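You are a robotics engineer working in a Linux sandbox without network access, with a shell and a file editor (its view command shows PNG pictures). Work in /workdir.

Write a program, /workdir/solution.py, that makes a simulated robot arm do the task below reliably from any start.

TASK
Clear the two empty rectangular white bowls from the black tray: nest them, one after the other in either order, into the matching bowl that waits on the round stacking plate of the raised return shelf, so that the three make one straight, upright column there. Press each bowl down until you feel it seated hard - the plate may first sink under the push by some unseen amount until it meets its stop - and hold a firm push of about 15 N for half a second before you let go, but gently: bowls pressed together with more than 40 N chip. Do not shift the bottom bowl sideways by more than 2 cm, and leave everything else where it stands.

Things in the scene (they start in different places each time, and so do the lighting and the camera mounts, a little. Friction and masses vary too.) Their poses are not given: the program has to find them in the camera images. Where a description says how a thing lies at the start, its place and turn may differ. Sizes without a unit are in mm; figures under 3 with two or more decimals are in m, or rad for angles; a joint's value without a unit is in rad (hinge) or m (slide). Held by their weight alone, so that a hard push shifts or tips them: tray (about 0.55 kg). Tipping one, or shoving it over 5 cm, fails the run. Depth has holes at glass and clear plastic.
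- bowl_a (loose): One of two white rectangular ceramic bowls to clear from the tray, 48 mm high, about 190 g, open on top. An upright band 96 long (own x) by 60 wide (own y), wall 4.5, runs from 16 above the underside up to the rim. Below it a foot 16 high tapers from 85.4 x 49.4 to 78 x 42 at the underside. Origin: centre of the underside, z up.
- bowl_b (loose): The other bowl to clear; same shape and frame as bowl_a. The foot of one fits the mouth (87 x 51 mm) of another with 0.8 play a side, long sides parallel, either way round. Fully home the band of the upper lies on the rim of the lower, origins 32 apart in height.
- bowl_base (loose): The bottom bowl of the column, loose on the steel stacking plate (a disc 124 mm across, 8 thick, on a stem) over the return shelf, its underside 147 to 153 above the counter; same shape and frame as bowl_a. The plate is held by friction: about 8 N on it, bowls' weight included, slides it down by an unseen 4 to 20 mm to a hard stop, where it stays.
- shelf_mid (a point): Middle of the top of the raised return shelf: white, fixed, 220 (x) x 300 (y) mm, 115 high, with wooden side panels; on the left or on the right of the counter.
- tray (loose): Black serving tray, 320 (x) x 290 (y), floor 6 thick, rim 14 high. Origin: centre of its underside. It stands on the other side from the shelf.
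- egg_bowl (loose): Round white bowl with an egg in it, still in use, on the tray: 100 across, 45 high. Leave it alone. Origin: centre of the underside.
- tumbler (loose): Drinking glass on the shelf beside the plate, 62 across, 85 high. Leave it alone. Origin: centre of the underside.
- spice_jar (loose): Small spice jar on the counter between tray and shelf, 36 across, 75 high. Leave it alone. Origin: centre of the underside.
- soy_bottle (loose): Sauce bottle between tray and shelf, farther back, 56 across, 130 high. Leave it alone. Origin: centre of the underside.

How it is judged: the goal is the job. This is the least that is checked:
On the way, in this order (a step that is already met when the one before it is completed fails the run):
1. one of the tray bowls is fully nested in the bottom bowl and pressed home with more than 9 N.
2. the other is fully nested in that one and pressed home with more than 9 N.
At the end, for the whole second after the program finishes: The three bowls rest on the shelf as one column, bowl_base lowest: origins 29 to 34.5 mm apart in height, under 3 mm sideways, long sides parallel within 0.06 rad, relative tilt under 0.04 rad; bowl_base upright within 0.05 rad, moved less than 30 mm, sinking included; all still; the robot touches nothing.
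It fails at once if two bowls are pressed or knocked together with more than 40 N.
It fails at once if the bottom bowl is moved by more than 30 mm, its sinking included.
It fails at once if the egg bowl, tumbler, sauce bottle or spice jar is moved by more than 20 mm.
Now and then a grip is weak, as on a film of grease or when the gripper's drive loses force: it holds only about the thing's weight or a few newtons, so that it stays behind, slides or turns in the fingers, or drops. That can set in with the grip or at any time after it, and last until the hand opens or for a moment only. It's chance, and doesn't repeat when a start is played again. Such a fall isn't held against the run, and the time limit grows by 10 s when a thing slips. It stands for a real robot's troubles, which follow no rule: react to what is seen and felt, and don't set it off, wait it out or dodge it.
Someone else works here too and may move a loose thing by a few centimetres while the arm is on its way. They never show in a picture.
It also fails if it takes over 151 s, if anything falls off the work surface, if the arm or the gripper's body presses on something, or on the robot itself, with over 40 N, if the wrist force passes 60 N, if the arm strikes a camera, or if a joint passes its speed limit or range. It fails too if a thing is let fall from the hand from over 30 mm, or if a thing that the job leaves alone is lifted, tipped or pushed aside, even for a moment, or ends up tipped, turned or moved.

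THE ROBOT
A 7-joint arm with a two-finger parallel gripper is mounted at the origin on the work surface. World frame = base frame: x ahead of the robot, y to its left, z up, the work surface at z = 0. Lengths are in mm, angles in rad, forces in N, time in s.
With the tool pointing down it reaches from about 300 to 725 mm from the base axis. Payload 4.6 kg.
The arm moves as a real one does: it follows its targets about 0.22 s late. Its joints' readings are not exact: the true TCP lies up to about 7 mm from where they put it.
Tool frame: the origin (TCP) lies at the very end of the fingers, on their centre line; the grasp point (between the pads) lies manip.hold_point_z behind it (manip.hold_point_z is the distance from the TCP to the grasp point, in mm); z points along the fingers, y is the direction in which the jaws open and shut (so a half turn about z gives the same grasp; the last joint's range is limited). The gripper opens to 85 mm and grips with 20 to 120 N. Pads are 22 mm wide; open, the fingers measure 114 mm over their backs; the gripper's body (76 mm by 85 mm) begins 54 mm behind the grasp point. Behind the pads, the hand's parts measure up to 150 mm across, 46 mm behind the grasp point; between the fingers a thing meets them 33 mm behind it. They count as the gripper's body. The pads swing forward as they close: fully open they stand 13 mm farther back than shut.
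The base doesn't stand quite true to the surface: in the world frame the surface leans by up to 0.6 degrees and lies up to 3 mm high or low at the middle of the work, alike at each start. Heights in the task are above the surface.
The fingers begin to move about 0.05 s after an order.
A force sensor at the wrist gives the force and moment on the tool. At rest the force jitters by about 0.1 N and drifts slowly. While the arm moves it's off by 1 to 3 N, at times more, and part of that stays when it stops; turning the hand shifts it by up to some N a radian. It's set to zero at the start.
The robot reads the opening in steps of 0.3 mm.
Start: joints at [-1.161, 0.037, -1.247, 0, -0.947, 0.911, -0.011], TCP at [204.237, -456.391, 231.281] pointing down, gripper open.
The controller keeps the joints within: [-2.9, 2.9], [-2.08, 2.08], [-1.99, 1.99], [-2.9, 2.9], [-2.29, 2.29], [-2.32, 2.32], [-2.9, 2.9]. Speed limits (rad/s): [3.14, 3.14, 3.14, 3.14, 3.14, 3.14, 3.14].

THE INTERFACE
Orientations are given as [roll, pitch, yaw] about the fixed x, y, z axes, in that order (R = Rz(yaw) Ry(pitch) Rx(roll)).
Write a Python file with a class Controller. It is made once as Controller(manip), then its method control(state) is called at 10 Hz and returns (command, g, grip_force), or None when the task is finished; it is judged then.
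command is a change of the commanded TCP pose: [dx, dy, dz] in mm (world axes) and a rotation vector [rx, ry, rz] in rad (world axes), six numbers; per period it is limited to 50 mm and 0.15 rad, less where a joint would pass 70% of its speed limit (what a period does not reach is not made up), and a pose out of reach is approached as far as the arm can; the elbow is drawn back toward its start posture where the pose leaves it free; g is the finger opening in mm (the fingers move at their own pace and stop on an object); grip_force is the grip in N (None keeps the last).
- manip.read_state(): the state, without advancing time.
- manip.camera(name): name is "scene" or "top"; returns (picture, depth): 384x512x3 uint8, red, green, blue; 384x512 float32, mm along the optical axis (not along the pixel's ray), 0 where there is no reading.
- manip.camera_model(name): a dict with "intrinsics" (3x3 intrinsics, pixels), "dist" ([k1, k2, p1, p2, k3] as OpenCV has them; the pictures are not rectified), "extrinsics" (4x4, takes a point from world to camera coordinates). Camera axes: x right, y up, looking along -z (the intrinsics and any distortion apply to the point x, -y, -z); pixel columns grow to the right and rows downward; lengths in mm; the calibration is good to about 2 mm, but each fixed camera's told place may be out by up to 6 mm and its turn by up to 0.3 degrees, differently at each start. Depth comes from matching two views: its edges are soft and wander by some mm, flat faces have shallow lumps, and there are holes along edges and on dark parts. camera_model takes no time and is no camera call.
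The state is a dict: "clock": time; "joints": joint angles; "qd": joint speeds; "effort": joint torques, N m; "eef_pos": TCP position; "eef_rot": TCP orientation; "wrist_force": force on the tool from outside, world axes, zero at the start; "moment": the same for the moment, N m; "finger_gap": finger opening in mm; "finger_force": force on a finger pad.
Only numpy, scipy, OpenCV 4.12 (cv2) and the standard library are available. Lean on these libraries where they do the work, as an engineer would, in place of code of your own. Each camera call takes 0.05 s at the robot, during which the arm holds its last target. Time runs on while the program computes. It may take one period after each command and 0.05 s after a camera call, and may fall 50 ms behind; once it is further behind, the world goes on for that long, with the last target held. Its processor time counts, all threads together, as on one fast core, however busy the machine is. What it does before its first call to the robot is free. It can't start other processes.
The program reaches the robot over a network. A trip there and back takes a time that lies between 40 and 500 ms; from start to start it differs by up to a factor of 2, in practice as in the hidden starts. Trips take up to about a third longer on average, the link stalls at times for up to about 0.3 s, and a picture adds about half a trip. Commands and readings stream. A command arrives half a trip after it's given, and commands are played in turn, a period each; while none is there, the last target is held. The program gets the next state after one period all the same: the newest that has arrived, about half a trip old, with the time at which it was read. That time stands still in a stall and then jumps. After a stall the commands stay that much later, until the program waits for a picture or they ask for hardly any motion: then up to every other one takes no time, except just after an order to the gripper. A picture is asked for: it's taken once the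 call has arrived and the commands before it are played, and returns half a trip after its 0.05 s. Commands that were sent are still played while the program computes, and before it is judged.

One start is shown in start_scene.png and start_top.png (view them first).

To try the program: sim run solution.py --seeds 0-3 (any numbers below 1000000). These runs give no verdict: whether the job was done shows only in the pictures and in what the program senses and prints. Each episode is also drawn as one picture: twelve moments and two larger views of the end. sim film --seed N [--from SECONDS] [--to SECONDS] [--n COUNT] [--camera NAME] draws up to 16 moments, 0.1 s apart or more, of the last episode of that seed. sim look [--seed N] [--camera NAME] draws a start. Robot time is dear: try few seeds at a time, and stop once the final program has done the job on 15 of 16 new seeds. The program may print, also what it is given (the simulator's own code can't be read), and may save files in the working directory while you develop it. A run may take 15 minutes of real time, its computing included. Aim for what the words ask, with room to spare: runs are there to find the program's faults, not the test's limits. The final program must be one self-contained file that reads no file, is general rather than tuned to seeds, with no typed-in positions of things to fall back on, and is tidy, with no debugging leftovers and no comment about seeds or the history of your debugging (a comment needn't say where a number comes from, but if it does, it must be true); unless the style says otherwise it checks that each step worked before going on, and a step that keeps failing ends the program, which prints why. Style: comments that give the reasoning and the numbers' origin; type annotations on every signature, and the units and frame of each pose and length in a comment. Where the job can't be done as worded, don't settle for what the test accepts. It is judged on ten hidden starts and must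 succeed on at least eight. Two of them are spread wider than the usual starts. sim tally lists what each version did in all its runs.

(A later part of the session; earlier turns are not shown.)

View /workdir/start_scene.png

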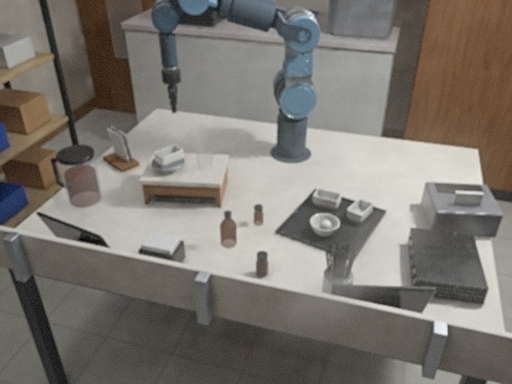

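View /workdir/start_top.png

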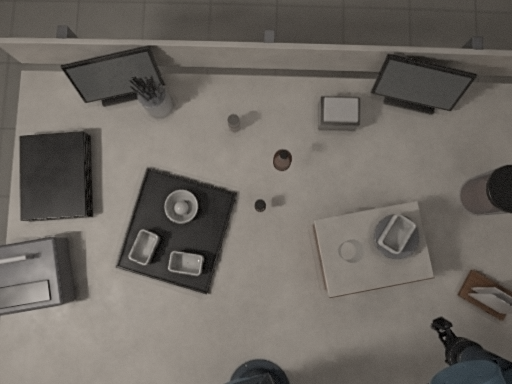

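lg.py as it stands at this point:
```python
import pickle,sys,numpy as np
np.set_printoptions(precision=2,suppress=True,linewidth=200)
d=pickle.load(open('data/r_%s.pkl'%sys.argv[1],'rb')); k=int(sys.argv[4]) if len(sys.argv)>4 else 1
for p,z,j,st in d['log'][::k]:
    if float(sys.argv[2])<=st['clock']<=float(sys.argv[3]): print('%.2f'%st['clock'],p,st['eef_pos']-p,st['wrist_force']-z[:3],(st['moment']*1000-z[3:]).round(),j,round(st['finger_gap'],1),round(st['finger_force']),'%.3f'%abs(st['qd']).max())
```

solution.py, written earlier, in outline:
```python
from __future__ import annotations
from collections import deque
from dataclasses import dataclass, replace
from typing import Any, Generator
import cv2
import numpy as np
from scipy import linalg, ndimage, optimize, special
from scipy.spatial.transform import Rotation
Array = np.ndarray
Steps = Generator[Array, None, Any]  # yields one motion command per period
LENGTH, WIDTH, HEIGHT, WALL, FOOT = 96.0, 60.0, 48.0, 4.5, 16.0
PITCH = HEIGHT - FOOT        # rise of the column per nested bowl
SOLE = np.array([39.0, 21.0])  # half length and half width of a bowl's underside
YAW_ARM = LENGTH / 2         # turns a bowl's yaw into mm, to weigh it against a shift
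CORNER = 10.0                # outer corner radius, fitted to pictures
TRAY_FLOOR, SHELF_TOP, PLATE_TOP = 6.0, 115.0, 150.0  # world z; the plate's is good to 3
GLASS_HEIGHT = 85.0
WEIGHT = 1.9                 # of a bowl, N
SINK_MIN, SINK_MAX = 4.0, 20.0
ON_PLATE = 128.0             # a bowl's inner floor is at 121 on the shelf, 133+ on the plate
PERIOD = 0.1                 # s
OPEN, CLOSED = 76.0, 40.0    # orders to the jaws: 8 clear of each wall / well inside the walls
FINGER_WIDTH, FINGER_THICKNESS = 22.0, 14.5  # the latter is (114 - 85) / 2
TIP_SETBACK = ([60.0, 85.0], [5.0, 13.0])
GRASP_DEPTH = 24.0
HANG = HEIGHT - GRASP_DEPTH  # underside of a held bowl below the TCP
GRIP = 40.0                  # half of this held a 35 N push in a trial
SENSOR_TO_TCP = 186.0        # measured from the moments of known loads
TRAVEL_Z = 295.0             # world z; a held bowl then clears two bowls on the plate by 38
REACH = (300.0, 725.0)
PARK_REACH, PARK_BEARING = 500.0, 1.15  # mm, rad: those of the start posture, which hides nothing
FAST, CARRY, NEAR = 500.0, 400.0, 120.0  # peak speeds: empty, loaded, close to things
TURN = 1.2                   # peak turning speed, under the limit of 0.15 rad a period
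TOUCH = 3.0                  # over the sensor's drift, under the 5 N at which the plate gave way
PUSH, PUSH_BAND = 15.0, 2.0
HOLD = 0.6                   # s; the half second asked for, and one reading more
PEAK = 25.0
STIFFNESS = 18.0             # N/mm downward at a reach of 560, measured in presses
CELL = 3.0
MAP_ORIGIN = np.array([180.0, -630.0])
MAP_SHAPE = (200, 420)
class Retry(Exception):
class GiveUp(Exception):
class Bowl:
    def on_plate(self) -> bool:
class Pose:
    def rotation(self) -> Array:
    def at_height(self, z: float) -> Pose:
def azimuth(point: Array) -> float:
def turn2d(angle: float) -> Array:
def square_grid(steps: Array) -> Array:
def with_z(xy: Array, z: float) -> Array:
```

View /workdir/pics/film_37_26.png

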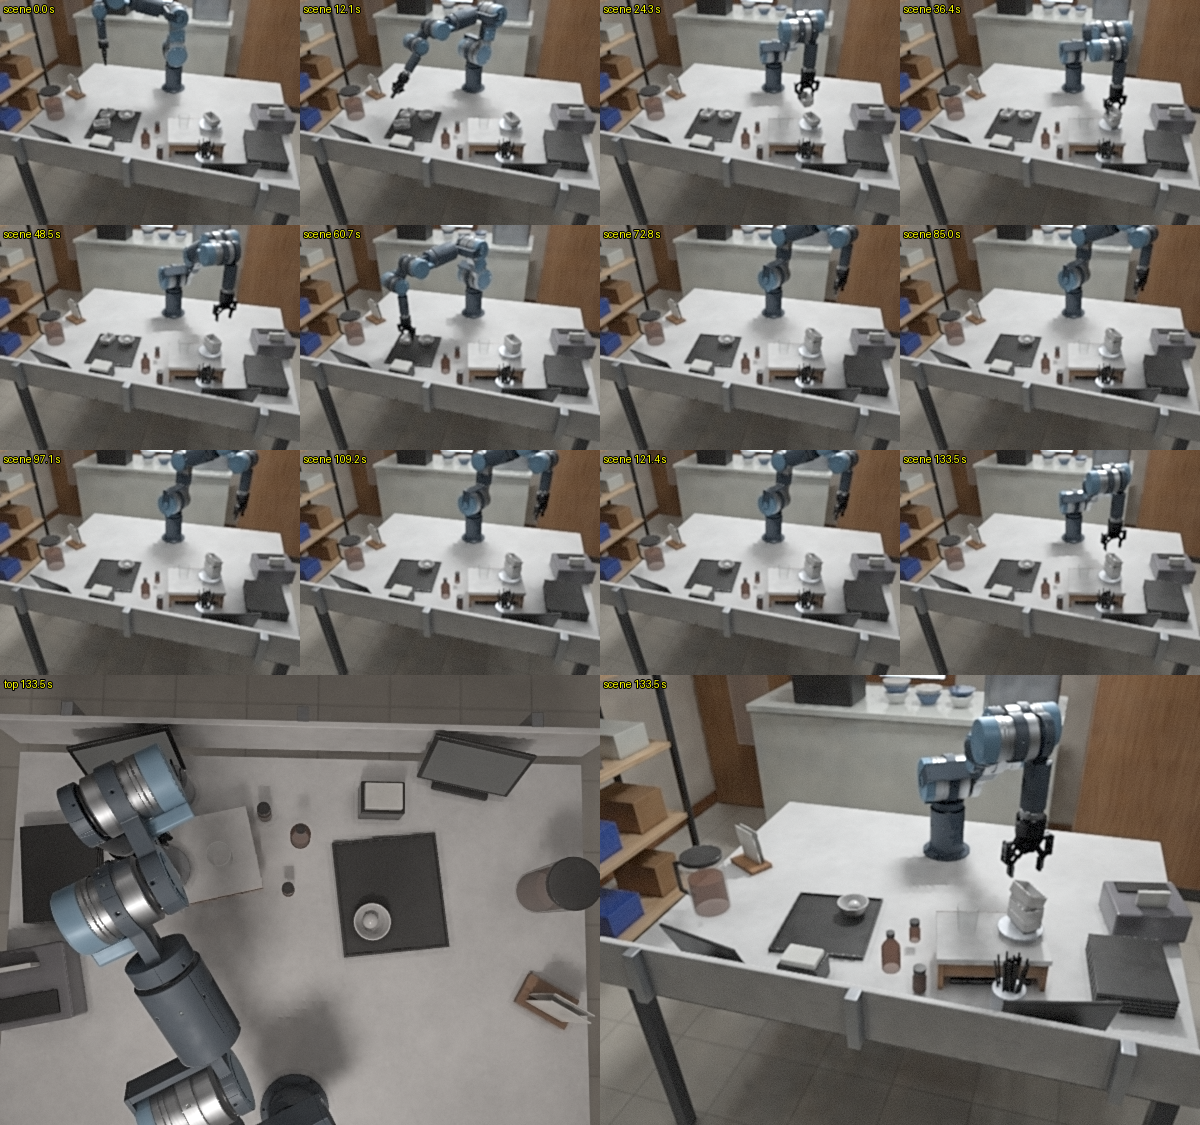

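```bash
cd /workdir && sed -n 267,296p solution.py; sed -n 789,822p solution.py; cat dv.py; python3 lg.py 1799222826974 62.5 63.3; python3 lg.py 1799222826974 67 70; python3 - <<'E'
import pickle,cv2,numpy as np
d=pickle.load(open('data/r_1799222826974.pkl','rb'))
for i,(n,r,s) in enumerate(d['pics']): print(i,n,round(s['clock'],1))
import solution as S
cam=S.Camera(d['scene']); top=S.Camera(d['top'])
ims=[]
for i,(n,r,s) in enumerate(d['pics']):
    if 45<s['clock']<90:
        c=(cam if n=='scene' else top).project(np.array([627.,342,215]))
        p=cv2.getRectSubPix(r[0],(70,80),tuple(c)); p=cv2.resize(p,None,fx=4,fy=4,interpolation=cv2.INTER_CUBIC)
        cv2.putText(p,'%s %.0f'%(n,s['clock']),(2,14),0,.5,(255,255,0)); ims.append(p)
while len(ims)%5: ims.append(ims[0]*0)
cv2.imwrite('a.png',np.vstack([np.hstack(ims[i:i+5]) for i in range(0,len(ims),5)])[...,::-1])
E
```

View /workdir/a.png

```text
    def bowls(self, expected: Bowl | None) -> list[Bowl]:
        """The upright rectangular bowls, clearest first. `refine` places one finely.

        On a tall column depth loses the walls, so one is also sought where it is `expected`.
        """
        guesses = [self._rough_bowl(expected.xy, expected.yaw)] if expected else []
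        for xy, yaw in self._candidates():
            guess, wall = self._rough_bowl(xy, yaw), WALL_SPOTS @ turn2d(yaw).T + xy
            # Real walls stood 10 to 22 over the floor in trials. Gaps mark the arm's edge.
            if (np.median(self._sample(self.heights, wall)) > guess.level + 7
                    and np.mean(self._sample(self.gaps, wall) > 2.5) < 0.25):
                guesses.append(guess)
        found: list[Bowl] = []
        for bowl, score in sorted(map(self._find_ridge, guesses), key=lambda pair: -pair[1]):
            # In trials bowls on the tray scored over 0.7, on a glaring plate only 0.45.
            if (score > (0.33 if bowl.on_plate else 0.45)
                    and all(np.linalg.norm(bowl.xy - other.xy) > WIDTH - 3 for other in found)):
                found.append(replace(bowl, level=self._rough_bowl(bowl.xy, bowl.yaw).level))
        return found

    def _find_ridge(self, bowl: Bowl) -> tuple[Bowl, float]:
        """Search around a bowl for the rim's bright line; the score is 1 if it is all there."""
        half = 82
        plan = with_z(bowl.xy + square_grid(np.arange(-half, half + 1.0)), bowl.rim)
        patch = cv2.remap(np.log(self.grey + 5), self.camera.project(plan).astype(np.float32),
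                          None, cv2.INTER_LINEAR)  # the rim's plane, at 1 mm a pixel
        x, y = (LENGTH - WALL) / 2, (WIDTH - WALL) / 2
        line = np.array([(t, s * y, 0, s) for s in (-1, 1) for t in np.linspace(-36, 36, 9)]
                        + [(s * x, t, s, 0) for s in (-1, 1) for t in np.linspace(-18, 18, 5)])
        shifts = square_grid(np.arange(-17.0, 18.0)).reshape(-1, 1, 2)  # depth may be 14 out
            offset, score = locate_hand(self.top_camera, grey_of(picture), tcp,
                                        self.arm.read_rotation())
            self.say(f"camera offset {offset.round(1)} mm, match {score:.2f}")
            if score > 0.85:  # a light ground mostly gave 0.93 to 0.99 in trials
                self.hand_eye.add(tcp[:2], offset)
                return
        raise GiveUp("the fingers cannot be made out in the top camera")

    def pose_over(self, bowl: Bowl, along: float, z: float) -> Pose:
        """The hand at world z (mm) over a bowl, jaws across it, `along` mm out in tool x."""
        xy = bowl.xy - self.hand_eye.offset(bowl.xy) - (self.trim if bowl.on_plate else 0.0)
        heading = azimuth(xy)
        yaw = heading + (bowl.yaw - heading + np.pi / 2) % np.pi - np.pi / 2
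        return Pose(np.r_[xy + along * turn2d(yaw)[:, 0], z], yaw)

    def still_there(self, bowl: Bowl) -> Steps:
        """Whether a bowl is where it was surveyed. From above, the arm now hides it."""
        picture, _ = yield from self.picture("scene")
        if not seems_moved(self.scene_camera, self.scene, grey_of(picture), bowl):
            return True
        # A second alarm at one place is a shadow: a survey has found the bowl there since.
        if any(np.linalg.norm(bowl.xy - xy) < 4 for xy in self.alarms):
            return True
        self.alarms.append(bowl.xy)
        return False

    def top_of_column(self, bowls: list[Bowl]) -> Bowl | None:
        """The bowl that shows on the plate, which is 124 mm across."""
        return next((bowl for bowl in bowls if bowl.on_plate
                     and np.linalg.norm(bowl.xy - self.column.xy) < 62), None)

    def loose(self, bowls: list[Bowl]) -> list[Bowl]:
        """The clearest of the bowls off the plate, no more than are still to be stacked."""
        return [bowl for bowl in bowls if not bowl.on_plate][:2 - self.stacked]
import solution as S, pickle,sys,cv2,numpy as np
from vz import col
def show(files):
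    T=[]
    for f,ix in files:
        d=pickle.load(open('data/r_%s.pkl'%f,'rb')); cam=S.Camera(d['top']); P=[p for p in d['pics'] if p[0]=='top']
        for i in ix:
            v=S.TopView(cam,*P[i][1]); print(f,i,P[i][2]['clock'],[(c[0],round(c[1],2)) for c in v._candidates()])
            h=v.heights.copy(); h[v.gaps>1.5]=np.nan
            T.append(np.hstack([P[i][1][0][...,::-1],cv2.resize(col(h[::-1,::-1],-10,260),(806,384),interpolation=0)]))
    cv2.imwrite('a.png',np.vstack(T))
if __name__=='__main__': show([(a.split(':')[0],eval(a.split(':')[1]+',')) for a in sys.argv[1:]])
62.57 [ 575.69 -254.76  295.  ] [-49.73 -69.32 -48.83] [ 0.51  0.05 -2.07] [-37.   1. -19.] 40.0 59.3 43 0.587
62.67 [ 589.02 -232.65  295.  ] [-61.45 -89.37 -27.84] [-0.9   0.04 -1.3 ] [-34.   6.  -6.] 40.0 59.3 43 0.497
62.77 [ 602.58 -207.78  295.  ] [ -71.3  -109.37  -12.95] [-0.47 -0.58 -0.65] [-35.  11. -14.] 40.0 59.3 43 0.350
62.87 [ 615.95 -180.29  295.  ] [ -78.61 -128.92   -4.83] [-1.01  0.45 -1.55] [-46.  27.   6.] 40.0 59.5 19 0.213
62.97 [ 628.69 -150.4   295.  ] [ -82.87 -147.56   -1.74] [ 0.39 -0.45 -1.91] [-44.  16. -13.] 40.0 59.0 52 0.255
63.07 [ 640.41 -118.38  295.  ] [ -84.25 -165.25   -0.67] [-0.48 -0.01 -1.19] [-36.   9.  -3.] 40.0 59.0 52 0.307
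63.17 [650.77 -84.54 295.  ] [ -82.88 -181.94   -0.19] [ 0.43 -0.6  -1.56] [-35.  -1.   2.] 40.0 59.0 52 0.352
63.27 [659.48 -49.25 295.  ] [ -78.96 -197.3     0.03] [-0.2  -0.42 -1.7 ] [-39.  -6. -11.] 40.0 59.0 52 0.391
67.06 [627.48 341.99 240.42] [-1.09  2.91 10.51] [-0.28 -0.31 -2.02] [ -0. -17. -10.] 40.0 59.0 52 0.292
67.15 [627.48 341.99 240.42] [-0.73  1.65  5.13] [-0.97  0.28 -2.35] [ -5. -16.  -9.] 40.0 59.0 52 0.172
67.26 [627.48 341.99 240.42] [-0.31  0.88  2.18] [-0.49 -0.01 -1.81] [  7. -13. -10.] 40.0 59.0 52 0.083
67.36 [627.48 341.99 240.42] [-0.04  0.58  1.23] [-0.66 -0.31  4.41] [-170.   38.  -28.] 40.0 59.0 53 0.044
67.46 [627.48 341.99 240.42] [0.12 0.43 1.13] [-0.8  -0.84  9.64] [-372.   10.  -24.] 40.0 59.0 53 0.030
67.56 [627.48 341.99 240.42] [0.26 0.25 1.09] [-0.52 -0.57 10.13] [-347.  -19.  -16.] 40.0 59.0 54 0.030
67.66 [627.48 341.99 240.42] [0.18 0.21 1.16] [-0.12  0.58  5.34] [-75. -66. -23.] 40.0 59.0 53 0.027
67.76 [627.48 341.99 240.42] [0.18 0.21 1.16] [-0.11  0.51  5.53] [-73. -98.  -9.] 40.0 59.0 53 0.022
67.85 [627.48 341.99 240.42] [0.18 0.21 1.16] [-0.06  0.48  5.7 ] [-72. -94.   2.] 40.0 59.0 53 0.023
67.96 [627.48 341.99 240.42] [0.18 0.21 1.16] [0.01 0.32 5.73] [-70. -94. -15.] 40.0 59.0 53 0.019
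68.06 [627.48 341.99 240.42] [0.18 0.2  1.15] [-0.1   0.46  5.61] [-64. -86.  -1.] 40.0 59.0 53 0.017
68.16 [627.48 341.99 240.42] [0.18 0.19 1.15] [0.   0.4  5.88] [-79. -83.  -7.] 40.0 59.0 53 0.017
68.26 [627.48 341.99 240.42] [0.19 0.2  1.16] [-0.11  0.15  5.7 ] [-80. -88.  -3.] 40.0 59.0 53 0.014
68.36 [627.48 341.99 240.42] [0.18 0.21 1.15] [-0.02  0.47  5.76] [ -79. -100.   -7.] 40.0 59.0 53 0.014
68.46 [627.48 341.99 240.42] [0.18 0.21 1.16] [-0.06  0.47  5.75] [-69. -92.   0.] 40.0 59.0 53 0.011
68.56 [627.48 341.99 240.42] [0.17 0.21 1.15] [-0.1   0.47  5.82] [-72. -89.   2.] 40.0 59.0 53 0.011
68.65 [627.48 341.99 240.42] [0.18 0.2  1.15] [-0.07  0.42  5.65] [-60. -89. -10.] 40.0 59.0 53 0.010
68.76 [627.48 341.99 240.42] [0.19 0.2  1.16] [-0.17  0.48  5.8 ] [ -81. -100.   -6.] 40.0 59.0 53 0.009
68.86 [627.48 341.99 240.42] [0.18 0.2  1.15] [-0.04  0.4   5.56] [-82. -97. -14.] 40.0 59.0 53 0.008
68.96 [627.48 341.99 242.7 ] [ 0.18  0.2  -1.13] [-0.03  0.    0.11] [ 3. -6.  1.] 40.0 59.0 53 0.009
69.06 [627.48 341.99 243.3 ] [ 0.19  0.21 -1.74] [-0.08 -0.14  0.09] [10. -4.  9.] 40.0 59.0 53 0.007
69.16 [627.48 341.99 243.3 ] [ 0.18  0.2  -1.73] [ 0.22 -0.03 -0.14] [ 8.  2. -2.] 76.0 59.0 53 0.006
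69.26 [627.48 341.99 243.3 ] [ 0.18  0.2  -1.73] [0.19 0.16 0.02] [-10.   9. -12.] 76.0 59.0 53 0.006
69.36 [627.48 341.99 243.3 ] [ 0.18  0.21 -1.73] [0.18 0.22 0.02] [ 10. -10.  10.] 76.0 59.0 53 0.006
69.46 [627.48 341.99 243.3 ] [ 0.28  0.26 -1.65] [-0.94 -0.49 -3.85] [  3. 243.  -7.] 76.0 59.0 52 0.027
69.56 [627.48 341.99 243.3 ] [ 0.13  0.18 -1.39] [-0.4  -0.38 -7.5 ] [80. 79. -2.] 76.0 59.0 52 0.040
69.66 [627.48 341.99 243.3 ] [-0.17  0.02 -0.79] [-0.58  0.27 -6.3 ] [162. 156.  -2.] 76.0 70.5 0 0.031
69.76 [627.48 341.99 247.56] [-0.16  0.02 -4.5 ] [-0.16 -0.31 -5.58] [79. 96. -3.] 76.0 76.1 0 0.016
69.86 [627.48 341.99 258.06] [ -0.04   0.08 -14.73] [ 0.13 -0.29 -5.88] [ 79.  87. -15.] 76.0 76.1 0 0.007
69.96 [627.48 341.99 271.41] [ -0.01   0.1  -27.99] [-0.15 -0.1  -5.84] [71. 97. -0.] 76.0 76.1 0 0.003
0 top 0.8
1 scene 1.4
2 top 7.5
3 top 12.0
4 scene 15.7
5 scene 25.5
6 top 50.2
7 scene 50.8
8 scene 56.2
9 scene 66.2
10 top 72.7
11 scene 73.3
12 scene 77.0
13 top 85.2
14 scene 85.7
15 scene 89.2
16 top 97.4
17 scene 98.0
18 scene 101.5
19 top 109.7
20 scene 110.3
21 scene 113.8
22 top 121.9
23 scene 122.4
24 scene 126.0
```

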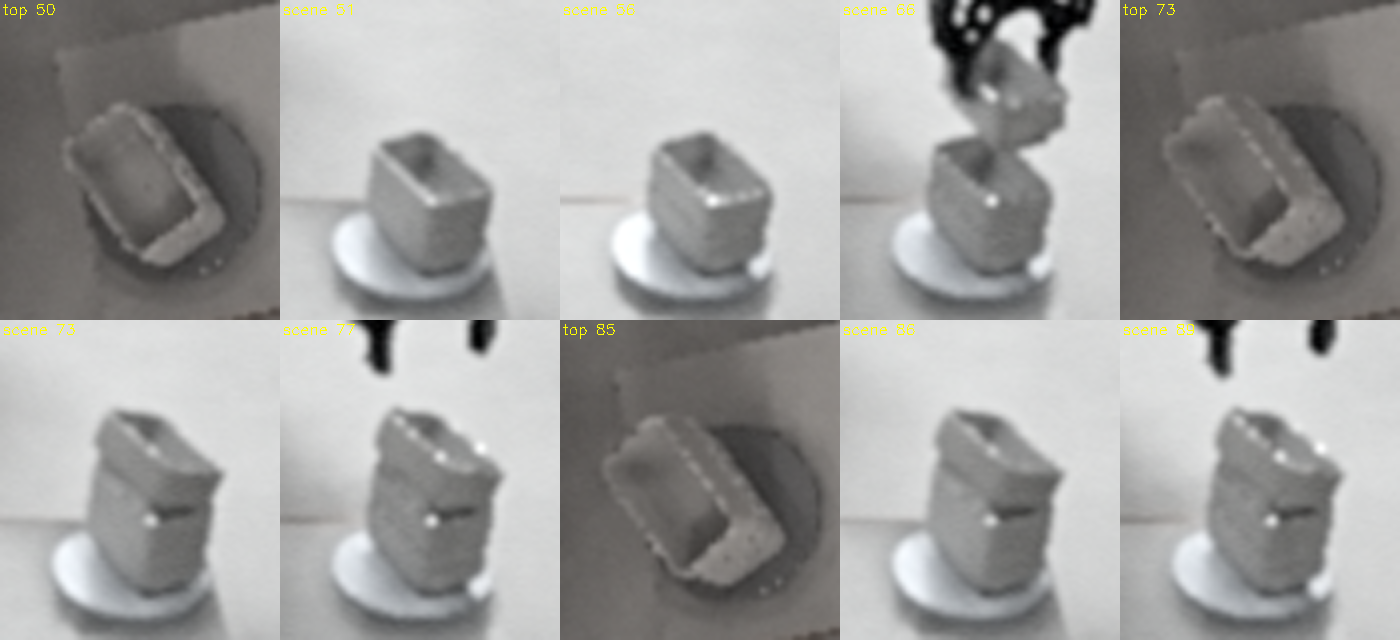

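```bash
cd /workdir && python3 - <<'E'
import pickle,glob,numpy as np
for f in sorted(glob.glob('data/r_*.pkl')):
    L=pickle.load(open(f,'rb'))['log']
    try: J=np.array([l[2] for l in L],float); F=np.array([l[3]['finger_force'] for l in L]); G=np.array([l[3]['finger_gap'] for l in L]); Z=np.array([l[3]['eef_pos'][2] for l in L]); T=np.array([l[3]['clock'] for l in L])
    except Exception as e: print(f,e); continue
    out=[];i=0
    while i<len(L):
        if J[i]==40 and F[i]>28:
            k=i
            while k<len(L) and J[k]==40: k+=1
            s=slice(i+3,k)
            hi=np.flatnonzero(Z[s]>260)
            if len(hi):
                s=slice(i+3,i+3+hi[-1]); out.append('t%.0f F %.0f..%.0f G %.1f..%.1f'%(T[i],F[s].min(),F[s].max(),G[s].min(),G[s].max()))
            i=k
        i+=1
    print(f[-10:-4],' | '.join(out))
E
```

```text
594462 t24 F 39..43 G 59.3..59.3 | t60 F 40..43 G 59.3..59.3
647682 t27 F 40..43 G 59.3..59.3 | t68 F 39..43 G 59.3..59.3
698532 t35 F 42..43 G 59.3..59.3 | t78 F 40..43 G 59.3..59.3
764153 t21 F 42..44 G 59.3..59.3 | t74 F 40..44 G 59.3..59.3
176494 t19 F 41..43 G 59.3..59.3 | t51 F 40..43 G 59.3..59.3
293704 t21 F 40..43 G 59.3..59.3 | t73 F 13..51 G 59.0..59.8
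294906 t20 F 40..43 G 59.3..59.3 | t77 F 43..43 G 59.3..59.3
455796 t23 F 41..43 G 59.3..59.3 | t57 F 40..43 G 59.3..59.3
519212 t25 F 44..45 G 59.3..59.3 | t118 F 45..46 G 59.3..59.3
601585 t23 F 41..43 G 59.3..59.3 | t65 F 40..43 G 59.3..59.3
645371 t19 F 41..43 G 59.3..59.3 | t66 F 40..43 G 59.3..59.3
924892 t22 F 40..43 G 59.3..59.3 | t67 F 35..45 G 59.3..59.3
802858 t17 F 41..43 G 59.3..59.3 | t51 F 39..43 G 59.3..59.3
819786 t19 F 41..43 G 59.3..59.3 | t53 F 43..44 G 59.3..59.3
820876 t20 F 41..43 G 59.3..59.3 | t56 F 44..45 G 59.3..59.3
863331 t24 F 43..43 G 59.3..59.3 | t61 F 40..43 G 59.3..59.3
014912 t19 F 41..43 G 59.3..59.3 | t51 F 10..51 G 59.0..59.8
018949 t18 F 41..43 G 59.3..59.3 | t53 F 39..43 G 59.3..59.3
042311 t27 F 39..43 G 59.3..59.3 | t60 F 41..43 G 59.3..59.3
172473 t20 F 41..43 G 59.3..59.3 | t59 F 40..43 G 59.3..59.3
828064 t20 F 43..43 G 59.3..59.3 | t69 F 39..43 G 59.3..59.3
137322 t19 F 0..43 G 59.3..65.9 | t38 F 40..43 G 59.3..59.3
210238 t19 F 0..43 G 59.3..65.9 | t36 F 40..44 G 59.3..59.3 | t83 F 40..43 G 59.0..59.0
459500 t20 F 41..43 G 59.3..59.3 | t55 F 43..44 G 59.3..59.3
843985 t21 F 24..43 G 59.3..59.5 | t86 F 40..43 G 58.7..58.7
169438 t24 F 40..43 G 59.3..59.3 | t75 F 39..43 G 59.3..59.3
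826974 t20 F 43..44 G 59.3..59.3 | t61 F 19..52 G 59.0..59.5
108107 t20 F 40..43 G 58.7..59.0 | t68 F 43..44 G 59.3..59.3
```

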